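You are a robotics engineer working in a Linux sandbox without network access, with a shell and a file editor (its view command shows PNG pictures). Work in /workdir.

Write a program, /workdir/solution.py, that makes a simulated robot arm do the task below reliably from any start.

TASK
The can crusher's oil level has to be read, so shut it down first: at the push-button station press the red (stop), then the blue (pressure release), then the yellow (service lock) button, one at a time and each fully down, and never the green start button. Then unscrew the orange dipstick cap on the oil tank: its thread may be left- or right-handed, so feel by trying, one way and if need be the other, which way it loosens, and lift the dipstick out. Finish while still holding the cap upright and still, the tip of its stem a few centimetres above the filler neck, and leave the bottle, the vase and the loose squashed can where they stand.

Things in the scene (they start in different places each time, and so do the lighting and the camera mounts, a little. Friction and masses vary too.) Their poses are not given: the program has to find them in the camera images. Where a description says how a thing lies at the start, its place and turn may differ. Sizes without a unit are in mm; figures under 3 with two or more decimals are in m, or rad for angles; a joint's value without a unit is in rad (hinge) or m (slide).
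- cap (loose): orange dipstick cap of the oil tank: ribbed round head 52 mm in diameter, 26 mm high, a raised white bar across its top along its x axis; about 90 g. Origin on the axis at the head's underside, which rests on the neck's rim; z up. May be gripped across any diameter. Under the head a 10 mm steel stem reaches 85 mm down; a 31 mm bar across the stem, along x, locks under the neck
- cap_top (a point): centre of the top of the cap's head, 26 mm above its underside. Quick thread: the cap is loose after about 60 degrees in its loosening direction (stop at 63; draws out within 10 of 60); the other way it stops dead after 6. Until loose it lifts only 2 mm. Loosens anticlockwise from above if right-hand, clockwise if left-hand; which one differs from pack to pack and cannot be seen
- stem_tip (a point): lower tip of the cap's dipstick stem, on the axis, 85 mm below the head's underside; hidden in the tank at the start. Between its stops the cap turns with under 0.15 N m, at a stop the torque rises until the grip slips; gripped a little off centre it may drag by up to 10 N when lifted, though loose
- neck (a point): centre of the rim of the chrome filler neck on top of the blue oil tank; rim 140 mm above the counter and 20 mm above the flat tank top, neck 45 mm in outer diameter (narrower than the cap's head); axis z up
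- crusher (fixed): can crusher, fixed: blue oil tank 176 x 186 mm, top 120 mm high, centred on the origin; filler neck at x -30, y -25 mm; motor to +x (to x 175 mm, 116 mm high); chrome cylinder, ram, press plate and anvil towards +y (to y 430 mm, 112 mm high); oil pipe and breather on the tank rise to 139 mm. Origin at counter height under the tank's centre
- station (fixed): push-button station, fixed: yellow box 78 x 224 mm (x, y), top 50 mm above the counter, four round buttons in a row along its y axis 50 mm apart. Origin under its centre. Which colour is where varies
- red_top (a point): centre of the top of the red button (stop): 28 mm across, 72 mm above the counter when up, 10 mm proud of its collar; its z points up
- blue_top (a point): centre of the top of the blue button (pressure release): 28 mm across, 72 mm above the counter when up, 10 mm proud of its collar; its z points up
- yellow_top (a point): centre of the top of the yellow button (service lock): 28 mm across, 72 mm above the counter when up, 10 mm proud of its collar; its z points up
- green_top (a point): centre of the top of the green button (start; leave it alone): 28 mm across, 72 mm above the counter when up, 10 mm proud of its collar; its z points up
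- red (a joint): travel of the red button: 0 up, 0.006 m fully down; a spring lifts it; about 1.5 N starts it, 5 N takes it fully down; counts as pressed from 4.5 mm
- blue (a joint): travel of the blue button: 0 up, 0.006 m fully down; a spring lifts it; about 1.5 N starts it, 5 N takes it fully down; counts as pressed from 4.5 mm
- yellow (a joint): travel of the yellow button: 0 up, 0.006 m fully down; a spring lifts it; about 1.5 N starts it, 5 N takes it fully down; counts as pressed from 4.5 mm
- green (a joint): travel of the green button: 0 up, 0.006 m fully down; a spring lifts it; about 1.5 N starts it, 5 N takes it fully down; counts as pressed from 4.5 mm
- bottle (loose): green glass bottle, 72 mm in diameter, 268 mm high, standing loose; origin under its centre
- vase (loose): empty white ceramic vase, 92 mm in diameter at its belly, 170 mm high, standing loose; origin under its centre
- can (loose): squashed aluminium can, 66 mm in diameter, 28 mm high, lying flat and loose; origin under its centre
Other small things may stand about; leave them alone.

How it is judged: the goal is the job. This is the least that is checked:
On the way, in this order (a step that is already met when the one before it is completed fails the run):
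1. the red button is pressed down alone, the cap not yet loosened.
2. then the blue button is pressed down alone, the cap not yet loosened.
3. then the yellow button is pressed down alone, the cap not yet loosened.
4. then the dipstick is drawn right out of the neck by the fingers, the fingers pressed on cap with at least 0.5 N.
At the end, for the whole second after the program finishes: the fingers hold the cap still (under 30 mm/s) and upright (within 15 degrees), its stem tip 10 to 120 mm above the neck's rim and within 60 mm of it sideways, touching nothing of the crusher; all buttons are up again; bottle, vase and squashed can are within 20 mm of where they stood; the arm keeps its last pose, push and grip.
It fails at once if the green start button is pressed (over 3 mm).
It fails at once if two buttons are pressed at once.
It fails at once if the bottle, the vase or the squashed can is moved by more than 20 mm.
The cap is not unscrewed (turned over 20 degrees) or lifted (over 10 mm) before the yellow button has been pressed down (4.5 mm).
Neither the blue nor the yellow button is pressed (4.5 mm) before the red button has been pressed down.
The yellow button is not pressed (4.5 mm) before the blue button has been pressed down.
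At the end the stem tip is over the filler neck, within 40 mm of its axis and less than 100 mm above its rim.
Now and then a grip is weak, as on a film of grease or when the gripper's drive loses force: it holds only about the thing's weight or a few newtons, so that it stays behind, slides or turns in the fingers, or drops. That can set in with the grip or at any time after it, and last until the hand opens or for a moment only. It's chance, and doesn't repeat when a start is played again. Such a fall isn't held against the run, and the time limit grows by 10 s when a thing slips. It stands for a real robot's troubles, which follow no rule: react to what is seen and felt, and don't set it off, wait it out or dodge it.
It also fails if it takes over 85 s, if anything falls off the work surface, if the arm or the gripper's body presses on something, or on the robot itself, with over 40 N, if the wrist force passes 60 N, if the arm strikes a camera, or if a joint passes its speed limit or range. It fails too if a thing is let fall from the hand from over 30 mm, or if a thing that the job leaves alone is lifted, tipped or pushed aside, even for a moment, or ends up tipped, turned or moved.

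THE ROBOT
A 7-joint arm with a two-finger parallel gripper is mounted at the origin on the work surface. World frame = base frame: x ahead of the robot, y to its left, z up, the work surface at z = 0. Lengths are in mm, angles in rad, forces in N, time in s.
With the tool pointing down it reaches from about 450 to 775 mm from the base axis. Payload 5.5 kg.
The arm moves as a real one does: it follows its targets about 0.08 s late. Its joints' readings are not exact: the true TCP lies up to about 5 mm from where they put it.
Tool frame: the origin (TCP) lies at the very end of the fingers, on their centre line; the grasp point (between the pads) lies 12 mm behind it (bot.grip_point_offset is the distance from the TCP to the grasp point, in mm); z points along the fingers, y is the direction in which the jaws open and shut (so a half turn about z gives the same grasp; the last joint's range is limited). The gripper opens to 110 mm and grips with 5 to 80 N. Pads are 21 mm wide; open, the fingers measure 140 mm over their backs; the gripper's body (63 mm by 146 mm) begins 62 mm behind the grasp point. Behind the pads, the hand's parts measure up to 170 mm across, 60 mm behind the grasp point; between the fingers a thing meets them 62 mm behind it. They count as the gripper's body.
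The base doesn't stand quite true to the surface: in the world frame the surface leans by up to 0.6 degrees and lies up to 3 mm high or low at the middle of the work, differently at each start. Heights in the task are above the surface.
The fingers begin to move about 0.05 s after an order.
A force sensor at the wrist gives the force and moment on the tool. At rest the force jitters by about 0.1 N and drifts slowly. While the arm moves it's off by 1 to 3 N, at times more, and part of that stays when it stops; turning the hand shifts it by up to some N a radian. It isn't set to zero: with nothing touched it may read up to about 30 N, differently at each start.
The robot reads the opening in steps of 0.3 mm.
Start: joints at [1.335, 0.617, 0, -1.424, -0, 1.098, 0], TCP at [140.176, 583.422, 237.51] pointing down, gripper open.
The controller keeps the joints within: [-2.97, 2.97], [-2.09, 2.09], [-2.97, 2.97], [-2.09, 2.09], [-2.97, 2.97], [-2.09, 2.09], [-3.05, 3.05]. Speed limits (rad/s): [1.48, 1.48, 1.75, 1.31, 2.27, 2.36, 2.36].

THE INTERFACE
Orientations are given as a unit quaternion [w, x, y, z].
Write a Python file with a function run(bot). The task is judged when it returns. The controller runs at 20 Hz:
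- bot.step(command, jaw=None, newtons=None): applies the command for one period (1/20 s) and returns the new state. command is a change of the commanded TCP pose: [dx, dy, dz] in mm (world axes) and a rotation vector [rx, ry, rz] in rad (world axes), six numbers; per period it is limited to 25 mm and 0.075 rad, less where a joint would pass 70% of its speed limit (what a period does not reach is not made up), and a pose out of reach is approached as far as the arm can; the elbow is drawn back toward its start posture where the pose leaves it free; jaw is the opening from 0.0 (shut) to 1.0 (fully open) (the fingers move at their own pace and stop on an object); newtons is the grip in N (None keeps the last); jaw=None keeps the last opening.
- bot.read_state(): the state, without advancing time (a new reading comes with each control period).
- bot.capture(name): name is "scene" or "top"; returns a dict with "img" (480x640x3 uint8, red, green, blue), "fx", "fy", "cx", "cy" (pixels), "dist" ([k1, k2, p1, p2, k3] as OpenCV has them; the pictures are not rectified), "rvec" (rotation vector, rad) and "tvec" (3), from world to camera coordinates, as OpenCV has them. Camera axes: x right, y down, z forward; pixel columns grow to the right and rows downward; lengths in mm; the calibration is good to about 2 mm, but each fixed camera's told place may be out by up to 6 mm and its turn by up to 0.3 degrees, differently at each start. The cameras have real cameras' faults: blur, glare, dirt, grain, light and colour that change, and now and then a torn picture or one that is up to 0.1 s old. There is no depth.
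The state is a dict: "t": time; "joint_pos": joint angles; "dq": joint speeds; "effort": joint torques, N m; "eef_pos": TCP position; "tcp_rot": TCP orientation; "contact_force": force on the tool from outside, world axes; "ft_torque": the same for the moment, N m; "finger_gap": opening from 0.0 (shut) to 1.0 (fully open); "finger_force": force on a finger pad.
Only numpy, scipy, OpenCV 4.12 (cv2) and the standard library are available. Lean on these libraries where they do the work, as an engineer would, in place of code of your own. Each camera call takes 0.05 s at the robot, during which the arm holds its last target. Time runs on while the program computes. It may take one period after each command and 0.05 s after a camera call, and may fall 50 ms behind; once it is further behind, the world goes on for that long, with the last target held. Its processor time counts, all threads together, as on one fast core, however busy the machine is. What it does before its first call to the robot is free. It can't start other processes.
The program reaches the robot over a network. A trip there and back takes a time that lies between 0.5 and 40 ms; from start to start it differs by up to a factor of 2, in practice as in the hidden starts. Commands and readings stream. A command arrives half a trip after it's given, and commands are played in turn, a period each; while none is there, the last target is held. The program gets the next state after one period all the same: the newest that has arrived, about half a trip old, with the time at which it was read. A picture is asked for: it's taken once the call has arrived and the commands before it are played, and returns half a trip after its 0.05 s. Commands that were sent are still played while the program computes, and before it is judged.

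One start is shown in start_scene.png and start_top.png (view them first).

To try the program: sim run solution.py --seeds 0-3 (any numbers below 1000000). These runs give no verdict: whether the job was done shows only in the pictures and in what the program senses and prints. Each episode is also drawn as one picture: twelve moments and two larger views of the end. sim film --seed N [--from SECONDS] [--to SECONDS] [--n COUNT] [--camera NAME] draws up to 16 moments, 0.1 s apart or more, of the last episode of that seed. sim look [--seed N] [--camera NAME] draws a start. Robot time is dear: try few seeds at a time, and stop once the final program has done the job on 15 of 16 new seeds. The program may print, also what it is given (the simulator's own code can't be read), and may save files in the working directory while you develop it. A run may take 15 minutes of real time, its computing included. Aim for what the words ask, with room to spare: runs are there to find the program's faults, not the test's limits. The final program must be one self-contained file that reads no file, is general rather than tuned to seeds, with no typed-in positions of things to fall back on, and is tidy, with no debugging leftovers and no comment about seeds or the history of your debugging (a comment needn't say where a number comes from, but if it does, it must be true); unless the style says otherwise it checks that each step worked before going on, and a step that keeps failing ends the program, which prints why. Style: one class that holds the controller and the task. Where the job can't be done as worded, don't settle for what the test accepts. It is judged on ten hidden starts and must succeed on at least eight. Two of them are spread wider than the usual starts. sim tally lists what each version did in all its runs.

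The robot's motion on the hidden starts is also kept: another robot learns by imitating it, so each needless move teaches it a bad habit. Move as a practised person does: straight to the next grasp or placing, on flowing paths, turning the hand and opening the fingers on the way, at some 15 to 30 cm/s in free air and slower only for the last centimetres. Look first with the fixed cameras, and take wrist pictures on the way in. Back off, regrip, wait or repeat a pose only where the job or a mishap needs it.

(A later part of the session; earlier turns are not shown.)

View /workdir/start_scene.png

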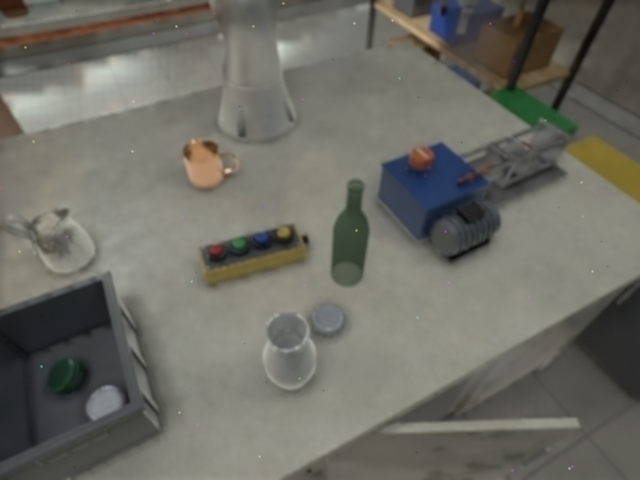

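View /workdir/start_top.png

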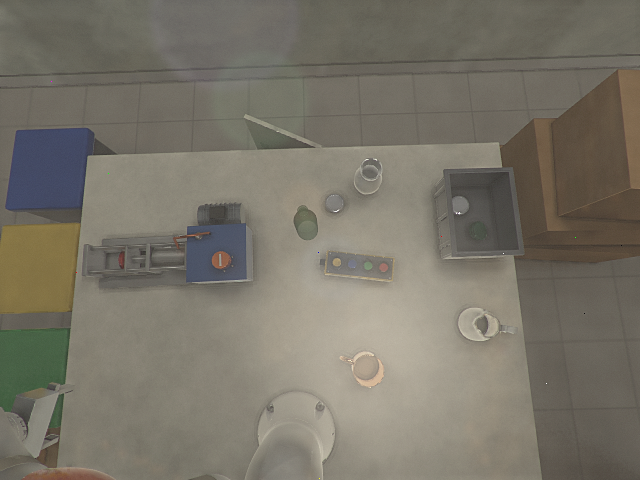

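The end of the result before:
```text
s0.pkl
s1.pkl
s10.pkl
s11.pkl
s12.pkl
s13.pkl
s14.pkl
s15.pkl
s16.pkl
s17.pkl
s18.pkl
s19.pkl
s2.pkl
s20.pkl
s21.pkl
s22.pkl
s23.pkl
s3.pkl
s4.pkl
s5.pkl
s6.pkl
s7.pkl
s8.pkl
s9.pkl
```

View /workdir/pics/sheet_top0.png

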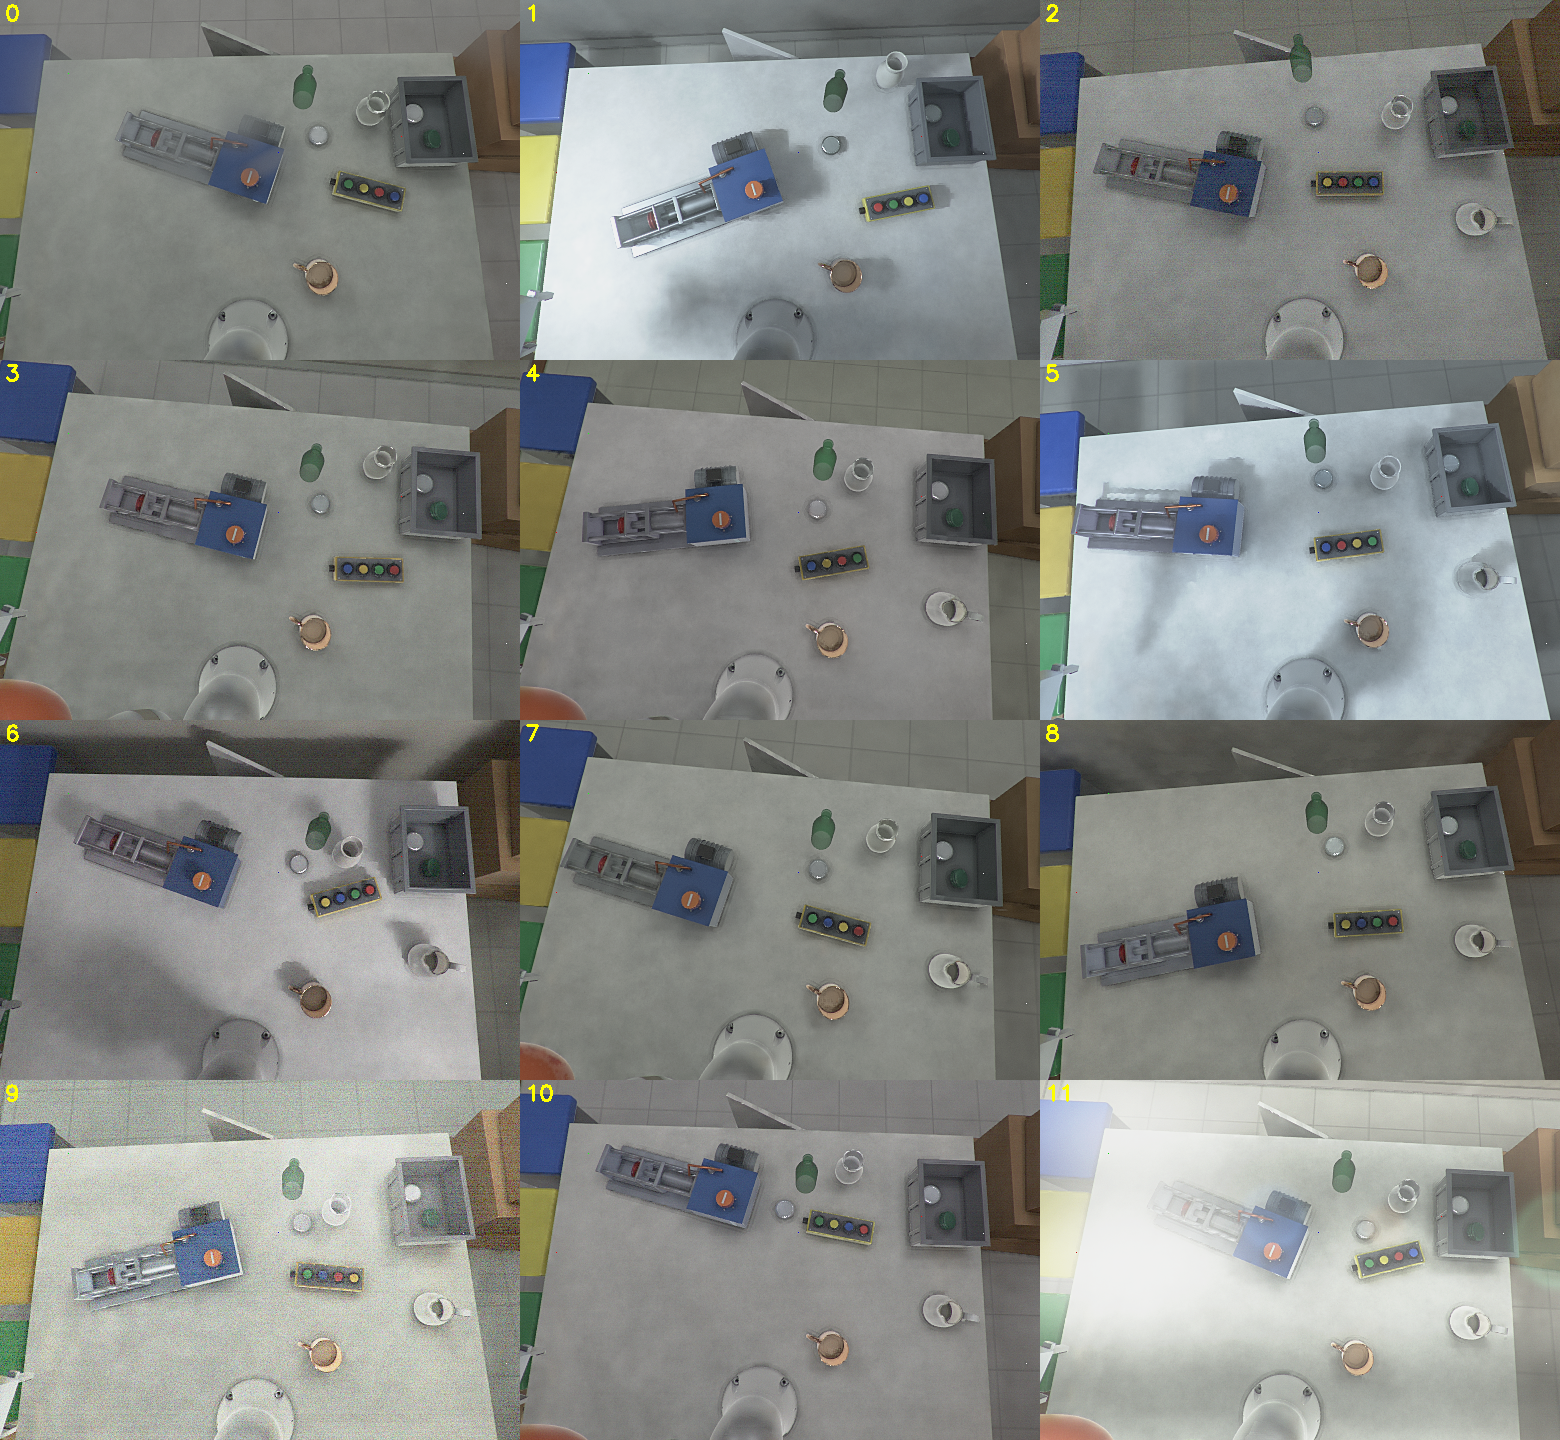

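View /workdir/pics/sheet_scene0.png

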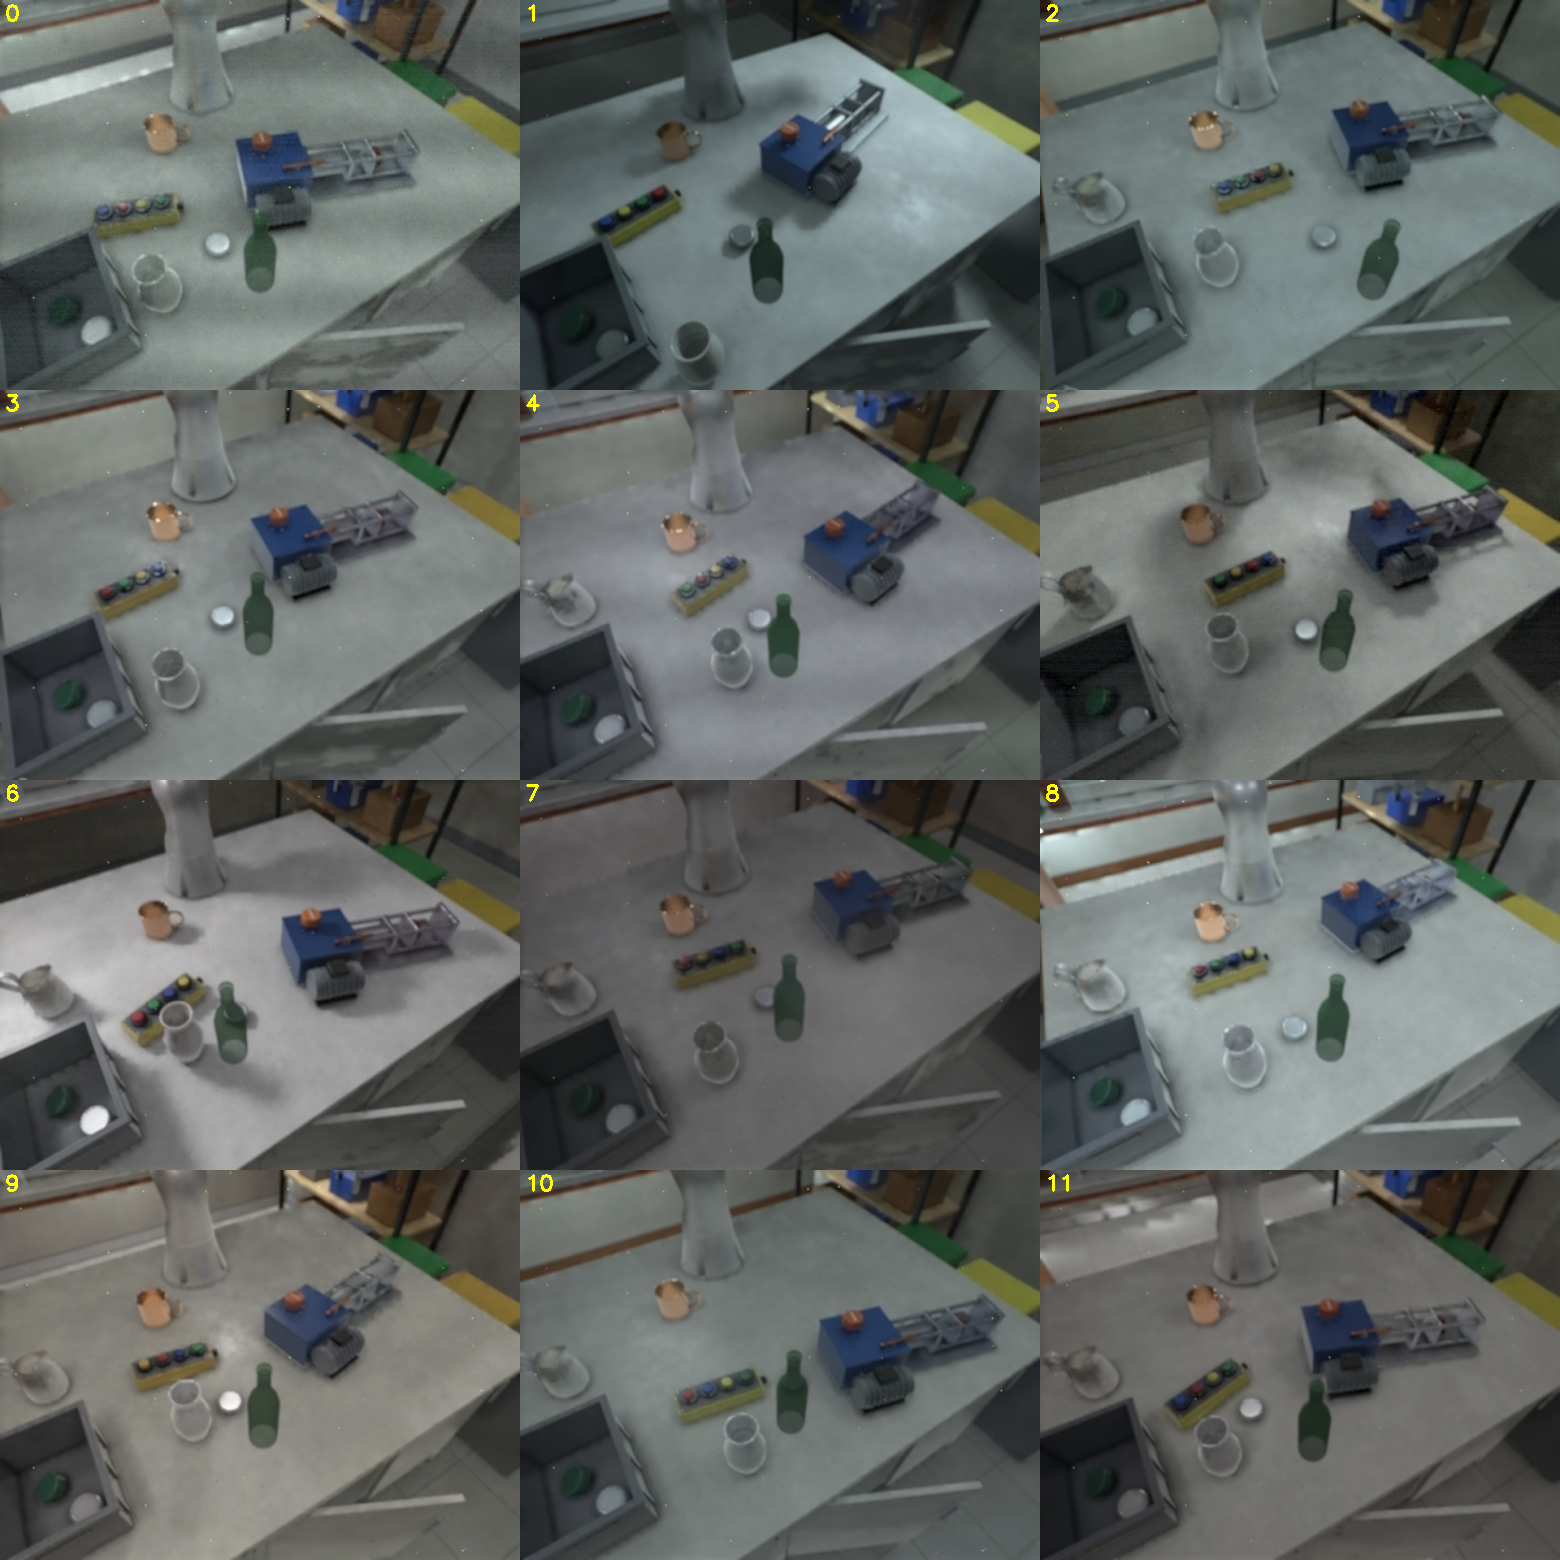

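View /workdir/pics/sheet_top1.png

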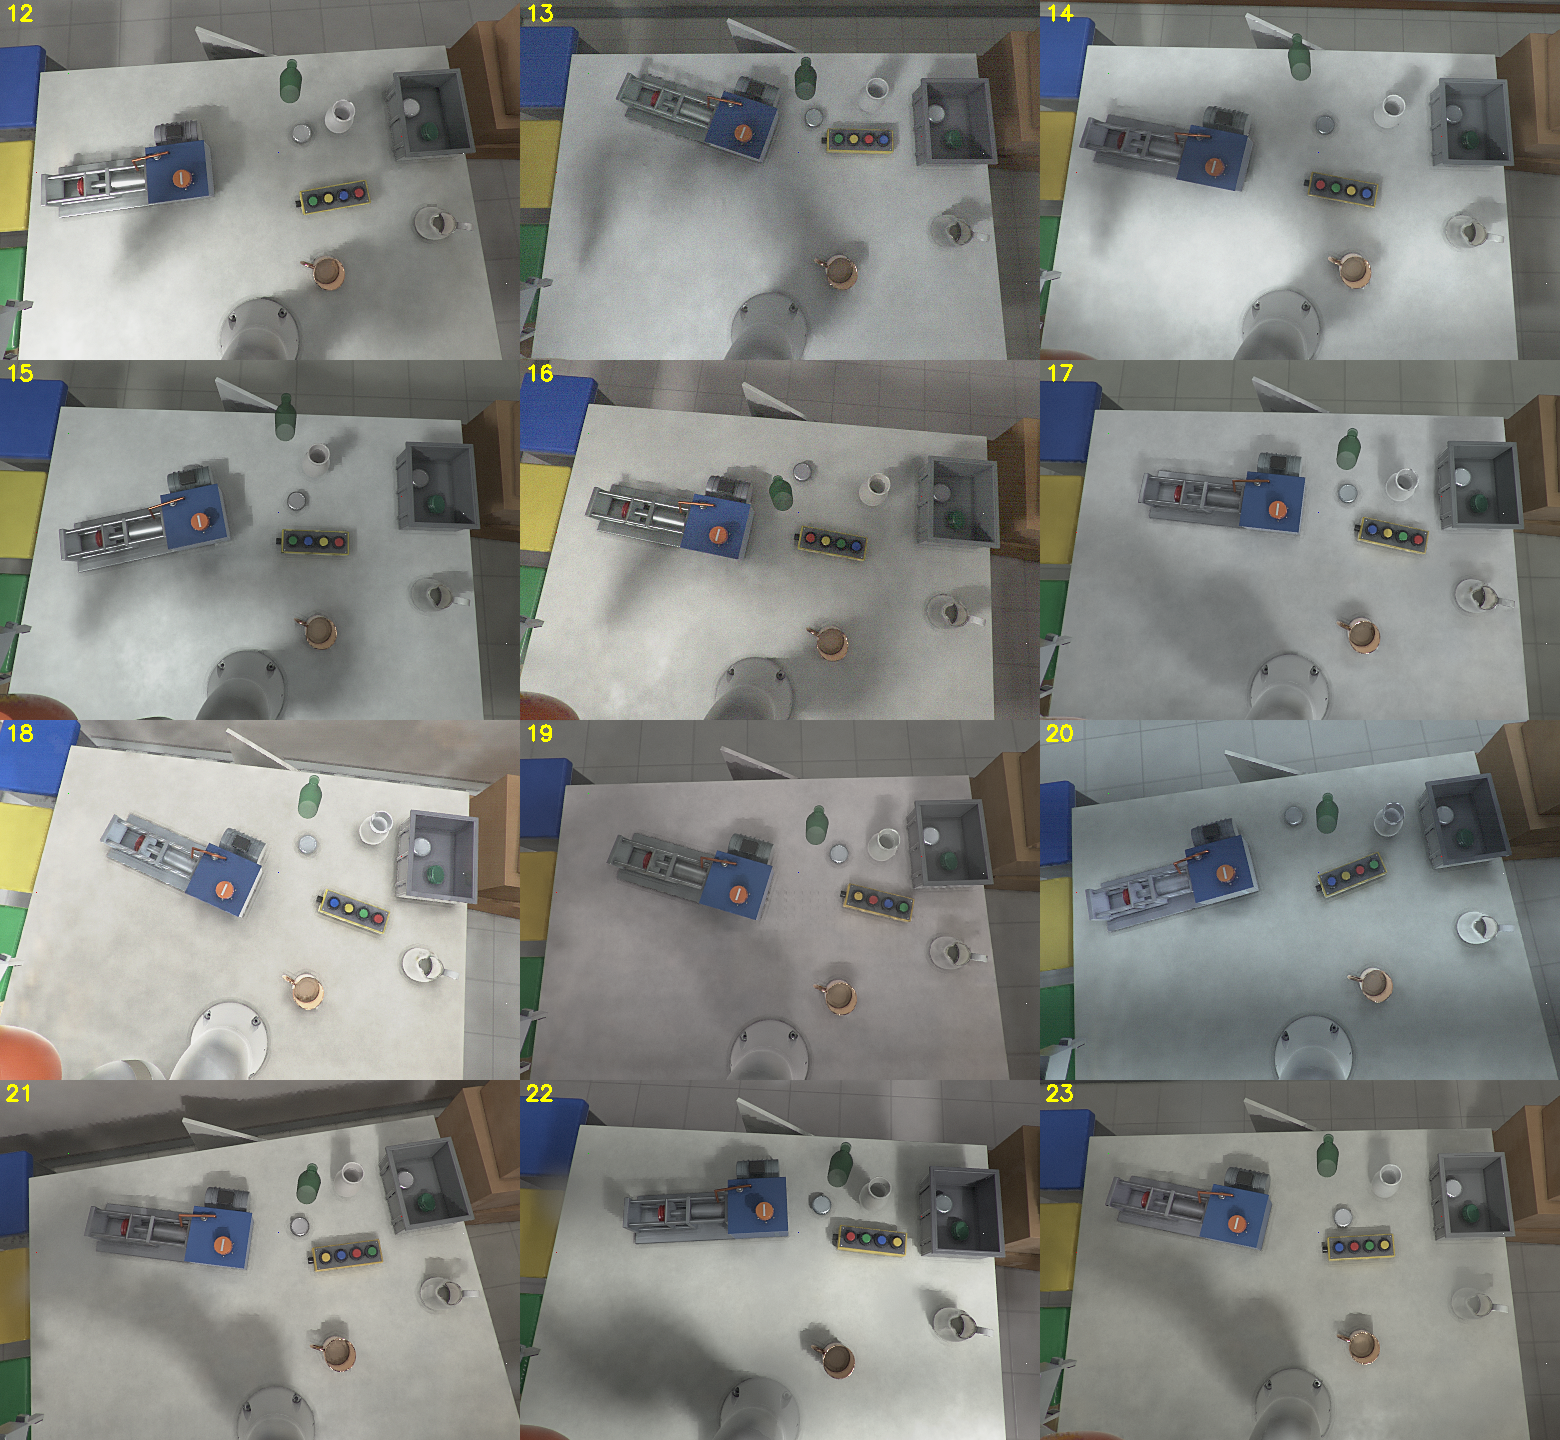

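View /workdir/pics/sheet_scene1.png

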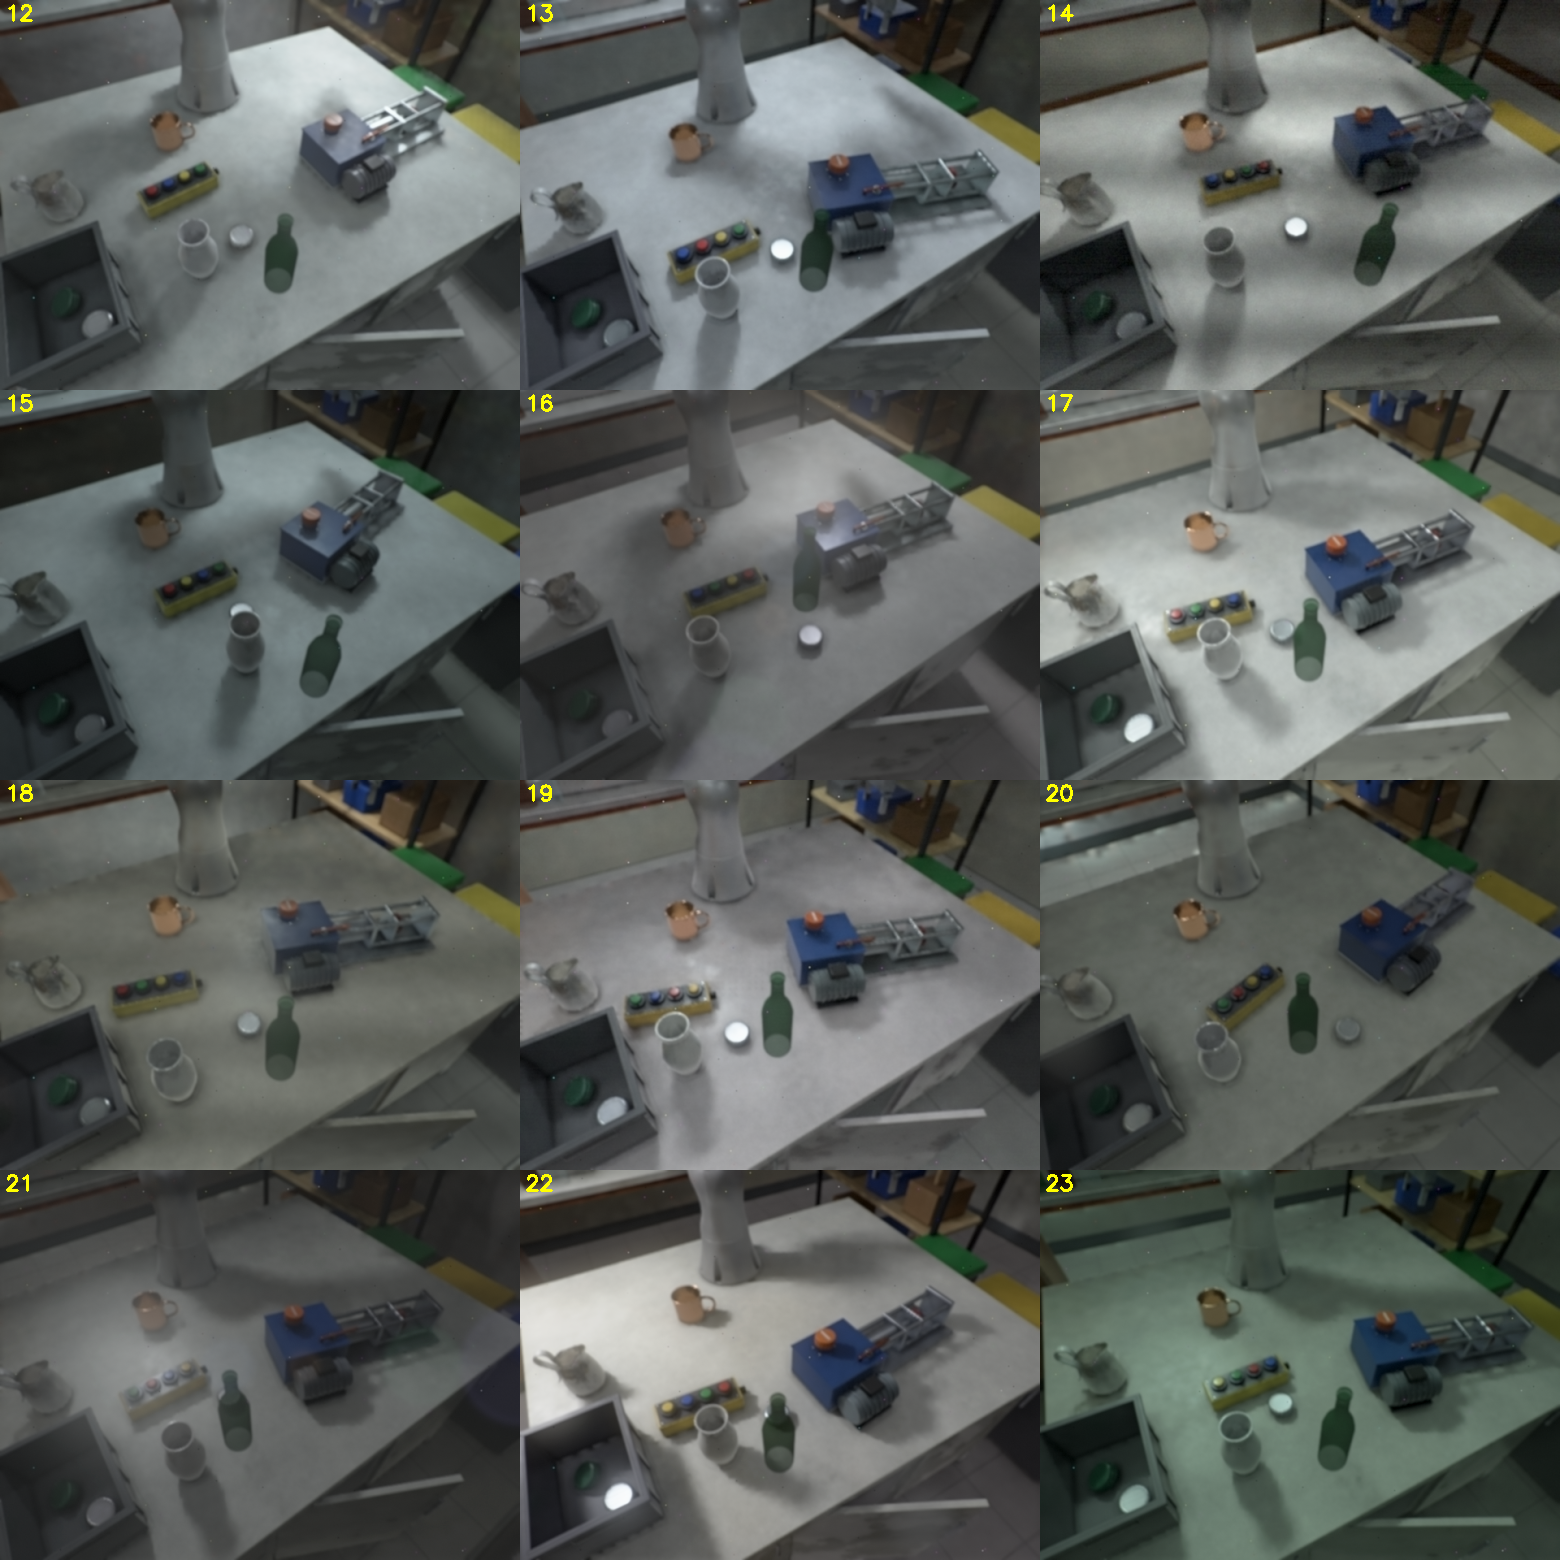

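```bash
cd /workdir; cat > dev/rect.py <<'E'
import pickle,cv2,numpy as np
def load(s): return pickle.load(open(f'/workdir/data/s{s}.pkl','rb'))[1]
def rect(c,z,x0,x1,y0,y1,res):
    X,Y=np.meshgrid(np.arange(x1,x0,-res),np.arange(y1,y0,-res),indexing='ij')
    P=np.stack([X,Y,X*0+z],-1).reshape(-1,3).astype(float)
    K=np.array([[c['fx'],0,c['cx']],[0,c['fy'],c['cy']],[0,0,1]])
    uv=cv2.projectPoints(P,c['rvec'],c['tvec'],K,c['dist'])[0].reshape(*X.shape,2).astype('f4')
    return cv2.remap(c['img'],uv,None,cv2.INTER_CUBIC)
if __name__=='__main__':
    rows=[]
    for s in (16,11,21):
        L=load(s)
        for n,c in L[:2]:
            R=cv2.Rodrigues(c['rvec'])[0]; print(n,-R.T@c['tvec'])
        rows.append(np.hstack([rect(L[i][1],72,380,880,-450,350,1) for i in (0,1)]))
    cv2.imwrite('pics/r.png',np.vstack(rows)[:,:,::-1])
E
python3 dev/rect.py
```

View /workdir/pics/r.png

```text
top [ 361.62631607 -118.81339605 1258.00657501]
scene [1115.6045453  -384.54465793  782.10848982]
top [ 350.85503308 -105.28972631 1259.50534031]
scene [1081.7694703  -365.38257027  791.58469325]
top [ 391.71373762  -79.51371863 1246.21998877]
scene [1098.41394975 -400.3429739   805.99445468]
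```

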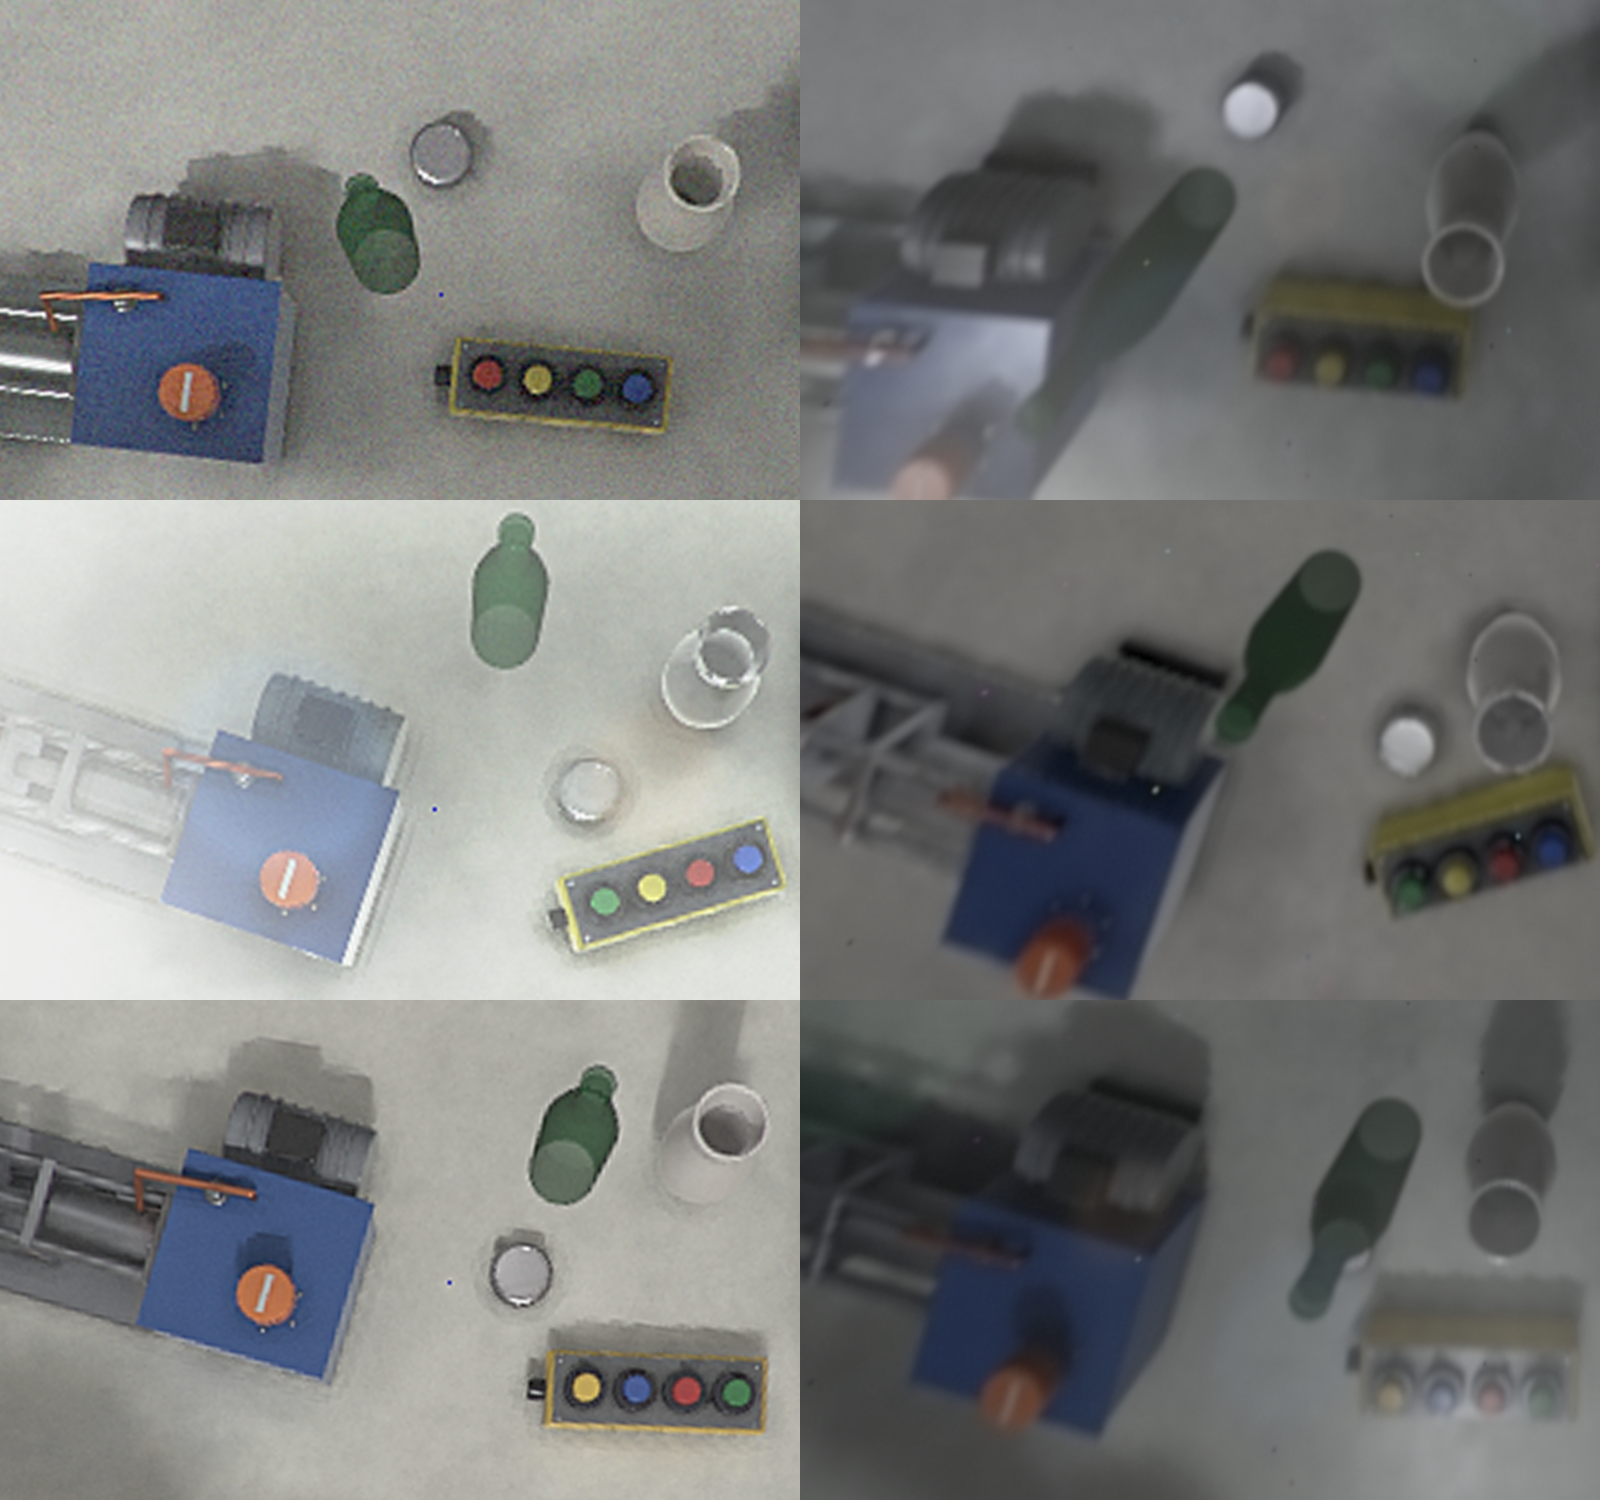

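```bash
cd /workdir; cat > dev/r2.py <<'E'
from rect import *
rows=[]
for s in (22,19):
    L=load(s)
    for z in (130,150,170):
        a,b=[rect(L[i][1],z,250,900,-650,-150,1.25) for i in (0,1)]
        e=np.dstack([cv2.normalize(cv2.cvtColor(x,cv2.COLOR_RGB2GRAY),None,0,255,cv2.NORM_MINMAX) for x in (a,b,b)])
        rows.append(e)
cv2.imwrite('pics/r.png',np.vstack([np.hstack(rows[:3]),np.hstack(rows[3:])])[:,:,::-1])
E
python3 dev/r2.py
```

View /workdir/pics/r.png

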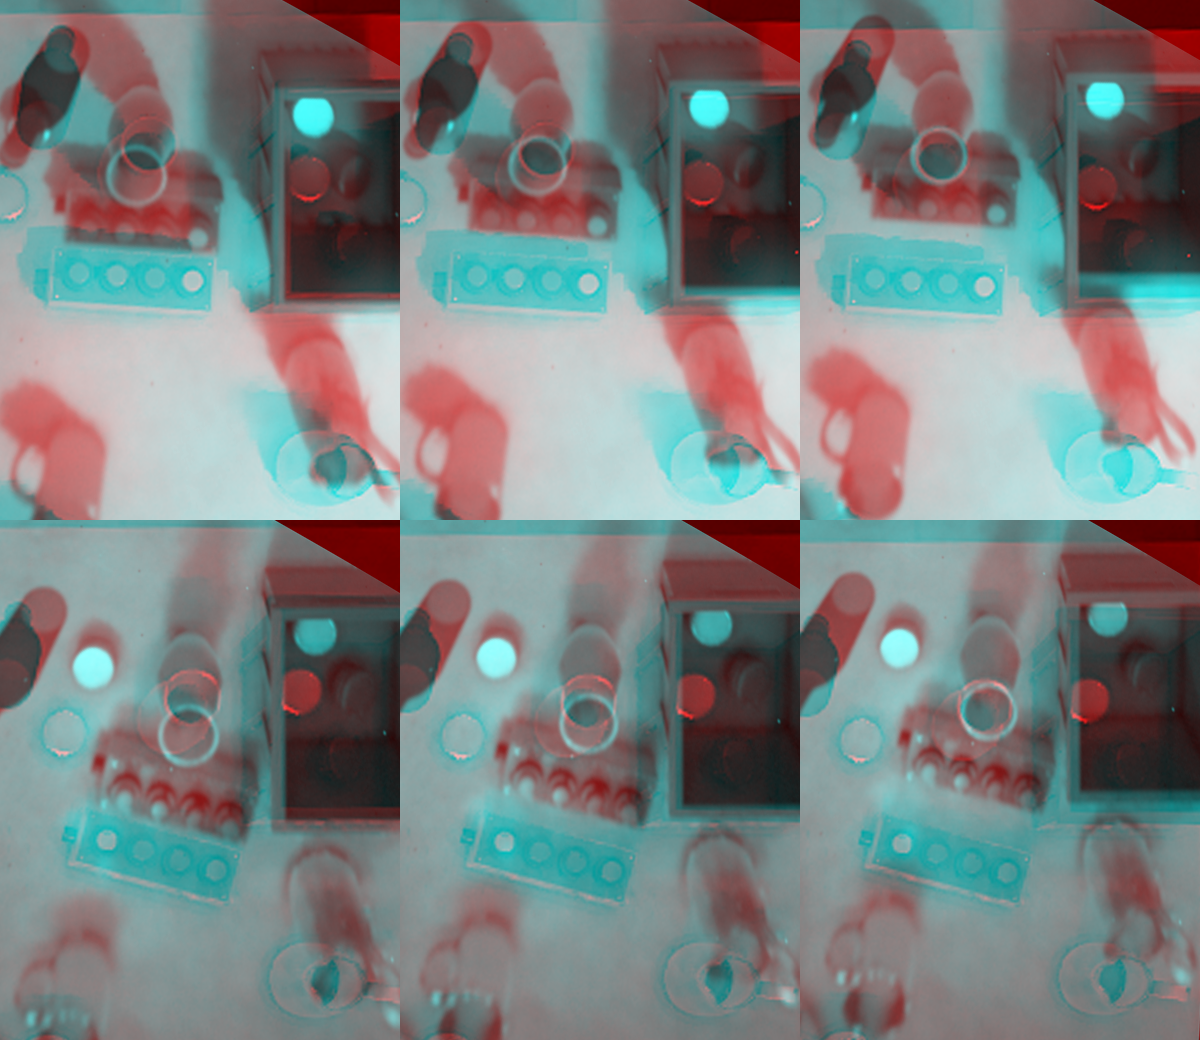

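```bash
cd /workdir; cat > dev/vis.py <<'E'
import itertools
import cv2
import numpy as np
from scipy import ndimage

WORK_CENTRE, WORK_HALF = (560.0, 0.0), (340.0, 620.0)
COLOURS = ("red", "blue", "yellow", "green")
BUTTON_Z, BUTTON_R, BUTTON_PITCH = 72.0, 14.0, 50.0
RIM_Z, CAP_H, CAP_R = 140.0, 26.0, 26.0
VASE_H = 170.0

class V:
    def look(self, name, frames=3):
        """A camera's view: the median of a few frames, balanced so that the counter is grey 1."""
        shots = [self.bot.capture(name) for _ in range(frames)]
        a, b, c = (s["img"] for s in shots)
        image = np.maximum(np.minimum(a, b), np.minimum(np.maximum(a, b), c))
        shot = shots[0]
        rot = cv2.Rodrigues(np.asarray(shot["rvec"], float))[0]
        view = {"image": image.astype(np.float32), "rot": rot, "shift": np.asarray(shot["tvec"], float),
                "K": np.array([[shot["fx"], 0, shot["cx"]], [0, shot["fy"], shot["cy"]], [0, 0, 1]]),
                "dist": np.asarray(shot["dist"], float)}
        view["eye"] = -rot.T @ view["shift"]
        counter = self.plan_view(view, 0.0, WORK_CENTRE, (250.0, 400.0), 10.0)
        view["image"] /= np.median(counter.reshape(-1, 3), axis=0)
        return view

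    @staticmethod
    def plan_view(view, z, centre, half, res):
        """The picture laid on the level plane at height z; columns run along x, rows along y."""
        n = np.round(np.asarray(half) / res).astype(int)
        corner = np.append(np.asarray(centre[:2]) - n * res, z)
        rot = view["rot"]
        to_camera = np.column_stack([rot[:, 0] * res, rot[:, 1] * res, rot @ corner + view["shift"]])
        maps = cv2.initUndistortRectifyMap(view["K"], view["dist"], np.linalg.inv(to_camera), np.eye(3),
                                           (2 * int(n[0]) + 1, 2 * int(n[1]) + 1), cv2.CV_32FC1)
        return cv2.remap(view["image"], *maps, cv2.INTER_LINEAR, borderMode=cv2.BORDER_REPLICATE)

    @staticmethod
    def tint(image, colour):
        r, g, b = cv2.split(image)
        if colour == "red": return r - np.maximum(g, b)
        if colour == "green": return g - np.maximum(r, b)
        if colour == "blue": return b - np.maximum(r, g)
        if colour == "yellow": return np.minimum(r, g) - b
        return r - b

    @staticmethod
    def ring_mean(field, inner, outer, res):
        n = int(np.ceil(outer / res)) + 1
        radius = np.hypot(*np.mgrid[-n:n + 1, -n:n + 1])
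        kernel = np.clip(outer / res - radius + 0.5, 0, 1)
        if inner:
            kernel -= np.clip(inner / res - radius + 0.5, 0, 1)
        return cv2.filter2D(field, -1, (kernel / kernel.sum()).astype(np.float32))

    def spot(self, field, radius, res):
        return self.ring_mean(field, 0, radius, res) - self.ring_mean(field, radius, 1.5 * radius, res)

    @staticmethod
    def peaks(score, centre, res, count=1):
        """The highest local maxima of a plan-view score, as (xy, value), to a fraction of a cell."""
        is_peak = score >= cv2.dilate(score, np.ones((7, 7), np.uint8))
        rows, cols = np.nonzero(is_peak[1:-1, 1:-1])
        found = []
        for k in np.argsort(-score[rows + 1, cols + 1])[:count]:
            i, j = rows[k] + 1, cols[k] + 1
            cell = np.array([j, i], float)
            for axis, (a, b, c) in enumerate((score[i, j - 1:j + 2], score[i - 1:i + 2, j])):
                cell[axis] += 0.5 * (c - a) / max(2 * b - a - c, 1e-9)
            found.append((np.asarray(centre[:2]) + (cell - np.array(score.shape[::-1]) // 2) * res, float(score[i, j])))
        return found

    def find_buttons(self, top):
        res = 3.0
        plan = self.plan_view(top, BUTTON_Z, WORK_CENTRE, WORK_HALF, res)
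        options = [self.peaks(self.spot(self.tint(plan, c), BUTTON_R, res), WORK_CENTRE, res, 5) for c in COLOURS]
        picks = np.array(list(itertools.product(*[[(*xy, v) for xy, v in o] for o in options])))
        points, strength = picks[:, :, :2], picks[:, :, 2].min(axis=1)
        i, j = np.triu_indices(4, 1)
        spans = np.sort(np.linalg.norm(points[:, i] - points[:, j], axis=2), axis=1)
        misfit = np.abs(spans - BUTTON_PITCH * np.array([1, 1, 1, 2, 2, 3])).max(axis=1)
        best = np.argmax(np.where(misfit < 6, strength, -1))
        self.dbg=(misfit[best],picks[best,:,2],[o[1][1] for o in options])
        return points[best]

    def button_shift(self, scene, pts):
        res=1.5
        sc=[self.spot(self.tint(self.plan_view(scene, BUTTON_Z-3, p,(45,45),res),c),BUTTON_R,res)[16:-16,16:-16] for p,c in zip(pts,COLOURS)]
        return self.peaks(sum(sc),(0,0),res)[0]

    def find_cap(self, top):
        res=4.0
        plan = self.plan_view(top, RIM_Z+CAP_H/2, WORK_CENTRE, WORK_HALF, res)
        warm=self.tint(plan,"orange")
        s=np.minimum(self.ring_mean(warm,0,CAP_R-4,res),-self.ring_mean(warm,CAP_R+6,CAP_R+22,res))
        return self.peaks(s,WORK_CENTRE,res,2)

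    def refine_cap(self, view, xy, base=RIM_Z):
        res=1.5
        warm=sum(self.tint(self.plan_view(view, base+f*CAP_H, xy,(66,66),res),"orange") for f in (.15,.5,.85))/3
        return self.peaks(self.spot(warm,CAP_R,res)[28:-28,28:-28],xy,res)[0]

    def find_bottle(self, views):
        res=5.0
        score=[]
        for view in views:
            s=0
            for z,r in ((20,30),(70,30),(120,30),(170,25),(240,10)):
                plan=self.plan_view(view,z,WORK_CENTRE,WORK_HALF,res)
                g=np.clip(self.tint(plan,"green")/(plan[...,1]+0.1),0,0.12)
                s=s+self.ring_mean(g,0,r,res)/5/.12
            score.append(s)
        return self.peaks(np.sqrt(np.maximum(score[0]*score[1],0)),WORK_CENTRE,res,3)

    def find_vase(self, views):
        res=3.0
        score=[]
        n=14
        yy,xx=np.mgrid[-n:n+1,-n:n+1]*res
        ring=np.exp(-0.5*((np.hypot(xx,yy)-33)/3.5)**2); ring/=ring.sum()
        ang=2*np.arctan2(yy,xx)
        for view in views:
            g=np.log(self.plan_view(view,VASE_H,WORK_CENTRE,WORK_HALF,res).mean(axis=2)+0.1)
            g=cv2.GaussianBlur(g,(0,0),0.7)
            gx,gy=cv2.Sobel(g,-1,1,0,scale=1/8),cv2.Sobel(g,-1,0,1,scale=1/8)
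            e=gx*gx+gy*gy+0.012**2
            score.append(cv2.filter2D((gx*gx-gy*gy)/e,-1,(ring*np.cos(ang)).astype('f4'))+cv2.filter2D(2*gx*gy/e,-1,(ring*np.sin(ang)).astype('f4')))
        return self.peaks(np.minimum(score[0],cv2.dilate(score[1],np.ones((5,5),np.uint8))),WORK_CENTRE,res,2)

if __name__=='__main__':
    import pickle,time
    np.set_printoptions(precision=2,suppress=True,linewidth=200)
    class B:
        def __init__(s,c): s.c={n:[b for a,b in c if a==n] for n in('top','scene')}
        def capture(s,n): return s.c[n].pop(0)
    D=[]
    for s in range(24):
        v=V(); v.bot=B(pickle.load(open(f'/workdir/data/s{s}.pkl','rb'))[1])
        t=time.process_time()
        top,sc=v.look('top'),v.look('scene')
        p=v.find_buttons(top); sh=v.button_shift(sc,p); c=v.find_cap(top); c1=v.refine_cap(top,c[0][0]); c2=v.refine_cap(sc,c1[0])
        b=v.find_bottle((top,sc)); va=v.find_vase((top,sc))
        print(s,'st',p.mean(0).round(),'%.1f'%v.dbg[0],v.dbg[1],'sh',sh[0],'%.2f'%sh[1],'cap',c1[0].round(),'%.2f %.2f'%(c[0][1],c[1][1]),c2[0]-c1[0],'%.2f'%c2[1])
        print('     bottle',b[0][0].round(),np.array([x[1] for x in b]),'vase',va[0][0].round(),np.array([x[1] for x in va]),'dv %.0f db %.0f'%(np.linalg.norm(p-va[0][0],axis=1).min(),np.linalg.norm(p-b[0][0],axis=1).min()),'t %.2f'%(time.process_time()-t))
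        D.append(np.r_[sh[0],c2[0]-c1[0]])
    print(np.mean(D,0),np.std(D,0),np.std(np.array(D)[:,:2]-np.array(D)[:,2:],0))
E
python3 dev/vis.py
```

```text
0 st [ 452. -394.] 1.5 [0.45 0.25 0.38 0.22] sh [-12.45  -2.5 ] 0.55 cap [494. -18.] 0.27 0.05 [-17.36   3.1 ] 0.36
     bottle [ 771. -193.] [0.95 0.13 0.1 ] vase [ 708. -413.] [0.58 0.38] dv 252 db 325 t 0.19
1 st [ 401. -407.] 1.6 [0.45 0.27 0.41 0.2 ] sh [  9.26 -10.06] 0.69 cap [455.  50.] 0.31 0.05 [ 3.11 -7.23] 0.36
     bottle [ 765. -219.] [0.89 0.17 0.13] vase [ 843. -417.] [0.63 0.41] dv 436 db 392 t 0.09
2 st [ 477. -192.] 0.8 [0.47 0.31 0.41 0.24] sh [-3.7   2.02] 0.47 cap [470. 183.] 0.24 0.09 [-6.53 -1.89] 0.30
     bottle [882. -64.] [0.8  0.18 0.18] vase [ 689. -369.] [0.5  0.35] dv 241 db 402 t 0.09
3 st [ 401. -393.] 1.3 [0.41 0.28 0.39 0.25] sh [8.3  2.11] 0.54 cap [465.  41.] 0.35 0.11 [ 4.67 -1.28] 0.38
     bottle [ 719. -176.] [0.88 0.14 0.09] vase [ 747. -402.] [0.53 0.44] dv 345 db 353 t 0.09
4 st [ 427. -217.] 0.5 [0.41 0.25 0.31 0.19] sh [-5.86  1.51] 0.42 cap [522. 145.] 0.32 0.07 [-10.42   5.71] 0.33
     bottle [ 747. -159.] [0.99 0.16 0.1 ] vase [ 714. -282.] [0.5  0.42] dv 269 db 325 t 0.09
5 st [ 459. -184.] 1.0 [0.43 0.29 0.34 0.23] sh [ 2.9  -4.08] 0.58 cap [525. 238.] 0.25 0.09 [-2.36 -4.17] 0.28
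     bottle [ 793. -107.] [0.86 0.2  0.08] vase [ 673. -329.] [0.6  0.42] dv 224 db 336 t 0.09
6 st [ 512. -332.] 0.3 [0.5  0.31 0.44 0.24] sh [0.65 2.82] 0.85 cap [539. 122.] 0.25 0.07 [-1.75  1.63] 0.38
     bottle [ 719. -235.] [0.84 0.22 0.2 ] vase [ 652. -329.] [0.58 0.35] dv 136 db 226 t 0.09
7 st [ 420. -219.] 1.6 [0.38 0.27 0.4  0.24] sh [-0.46  4.45] 0.49 cap [443. 223.] 0.30 0.08 [-1.4  3.5] 0.25
     bottle [ 698. -146.] [0.85 0.21 0.09] vase [ 717. -346.] [0.5  0.43] dv 314 db 266 t 0.09
8 st [ 404. -252.] 0.7 [0.47 0.22 0.35 0.21] sh [11.31  0.01] 0.47 cap [389. 180.] 0.28 0.08 [13.36 -7.32] 0.28
     bottle [ 766. -115.] [0.93 0.14 0.08] vase [ 733. -327.] [0.42 0.38] dv 332 db 366 t 0.09
9 st [ 439. -256.] 0.5 [0.33 0.22 0.33 0.22] sh [-8.99 -0.23] 0.54 cap [505. 108.] 0.29 0.09 [-10.92  -1.68] 0.33
     bottle [ 752. -149.] [0.66 0.2  0.18] vase [ 746. -148.] [0.41 0.37] dv 300 db 305 t 0.09
10 st [ 584. -251.] 0.8 [0.47 0.29 0.43 0.2 ] sh [2.6  4.61] 0.66 cap [647. 123.] 0.36 0.08 [-2.42  6.37] 0.39
     bottle [ 748. -130.] [0.9  0.19 0.1 ] vase [ 734. -131.] [0.47 0.4 ] dv 145 db 159 t 0.08
11 st [ 500. -326.] 1.0 [0.24 0.24 0.28 0.15] sh [ 6.67 -4.92] 0.70 cap [491.  50.] 0.17 0.03 [ 6.78 -6.73] 0.37
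     bottle [ 768. -157.] [0.9  0.18 0.06] vase [ 703. -360.] [0.51 0.36] dv 185 db 305 t 0.09
12 st [ 420. -269.] 1.3 [0.46 0.32 0.45 0.26] sh [ 7.34 -4.8 ] 0.66 cap [504. 198.] 0.26 0.11 [ 10.4  -15.29] 0.15
     bottle [ 791. -150.] [0.94 0.23 0.15] vase [ 675. -307.] [0.61 0.43] dv 250 db 381 t 0.08
13 st [ 617. -298.] 1.2 [0.57 0.33 0.44 0.25] sh [-5.22 -2.92] 0.89 cap [622.  80.] 0.21 0.09 [-8.81 -3.14] 0.29
     bottle [ 795. -111.] [0.82 0.19 0.14] vase [ 761. -340.] [0.76 0.33] dv 145 db 209 t 0.09
14 st [ 440. -183.] 1.1 [0.36 0.3  0.35 0.2 ] sh [ 1.69 -3.18] 0.56 cap [492. 211.] 0.20 0.07 [ 2.6  -5.18] 0.25
     bottle [857. -28.] [0.9  0.21 0.11] vase [ 694. -329.] [0.69 0.37] dv 275 db 413 t 0.08
15 st [ 471. -205.] 1.2 [0.43 0.29 0.38 0.18] sh [ 5.96 -4.56] 0.63 cap [511. 157.] 0.31 0.10 [-5.51  1.59] 0.29
     bottle [872. -93.] [0.86 0.23 0.13] vase [ 735. -202.] [0.68 0.34] dv 264 db 402 t 0.08
16 st [ 499. -212.] 0.9 [0.45 0.28 0.37 0.19] sh [7.31 8.32] 0.38 cap [480. 143.] 0.32 0.12 [0.79 9.82] 0.13
     bottle [644. -26.] [0.55 0.21 0.18] vase [ 679. -334.] [0.68 0.42] dv 193 db 178 t 0.09
17 st [ 497. -322.] 1.4 [0.46 0.29 0.41 0.26] sh [12.04 -6.82] 0.66 cap [559.  47.] 0.28 0.06 [ 4.82 -3.87] 0.40
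     bottle [ 765. -171.] [0.92 0.16 0.09] vase [ 655. -342.] [0.55 0.36] dv 159 db 264 t 0.08
18 st [ 460. -350.] 1.3 [0.41 0.35 0.39 0.26] sh [ 6.36 -0.99] 0.56 cap [468.  66.] 0.29 0.08 [ 7.67 -2.54] 0.21
     bottle [ 799. -157.] [0.73 0.14 0.05] vase [ 735. -386.] [0.57 0.41] dv 276 db 344 t 0.09
19 st [ 487. -363.] 1.4 [0.42 0.29 0.38 0.23] sh [-5.27 -6.95] 0.52 cap [511.  81.] 0.34 0.08 [-10.18  -2.33] 0.38
     bottle [ 725. -166.] [0.89 0.22 0.17] vase [ 670. -381.] [0.65 0.43] dv 182 db 252 t 0.09
20 st [ 549. -218.] 0.9 [0.42 0.29 0.29 0.22] sh [2.7  2.25] 0.67 cap [595. 178.] 0.27 0.08 [ 4.25 -3.6 ] 0.37
     bottle [ 749. -162.] [0.94 0.15 0.1 ] vase [ 698. -364.] [0.52 0.44] dv 151 db 208 t 0.09
21 st [ 490. -311.] 0.6 [0.5  0.3  0.43 0.24] sh [-11.66  -4.41] 0.33 cap [572.  73.] 0.41 0.11 [-17.24   1.1 ] 0.40
     bottle [ 740. -227.] [0.7  0.16 0.16] vase [ 728. -355.] [0.67 0.52] dv 240 db 247 t 0.09
22 st [ 564. -330.] 0.8 [0.45 0.33 0.41 0.24] sh [-1.61  5.35] 0.76 cap [619.  18.] 0.28 0.06 [-3.09  4.11] 0.40
     bottle [ 792. -210.] [0.84 0.2  0.08] vase [ 708. -328.] [0.6 0.5] dv 143 db 226 t 0.09
23 st [ 509. -239.] 0.6 [0.47 0.35 0.44 0.26] sh [-2.91  8.75] 0.77 cap [579. 154.] 0.37 0.07 [-6.91  9.36] 0.50
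     bottle [ 804. -132.] [0.89 0.18 0.17] vase [ 721. -328.] [0.71 0.46] dv 212 db 298 t 0.09
[ 1.12 -0.59 -1.94 -0.83] [6.88 4.82 8.   5.67] [3.38 4.08]
```

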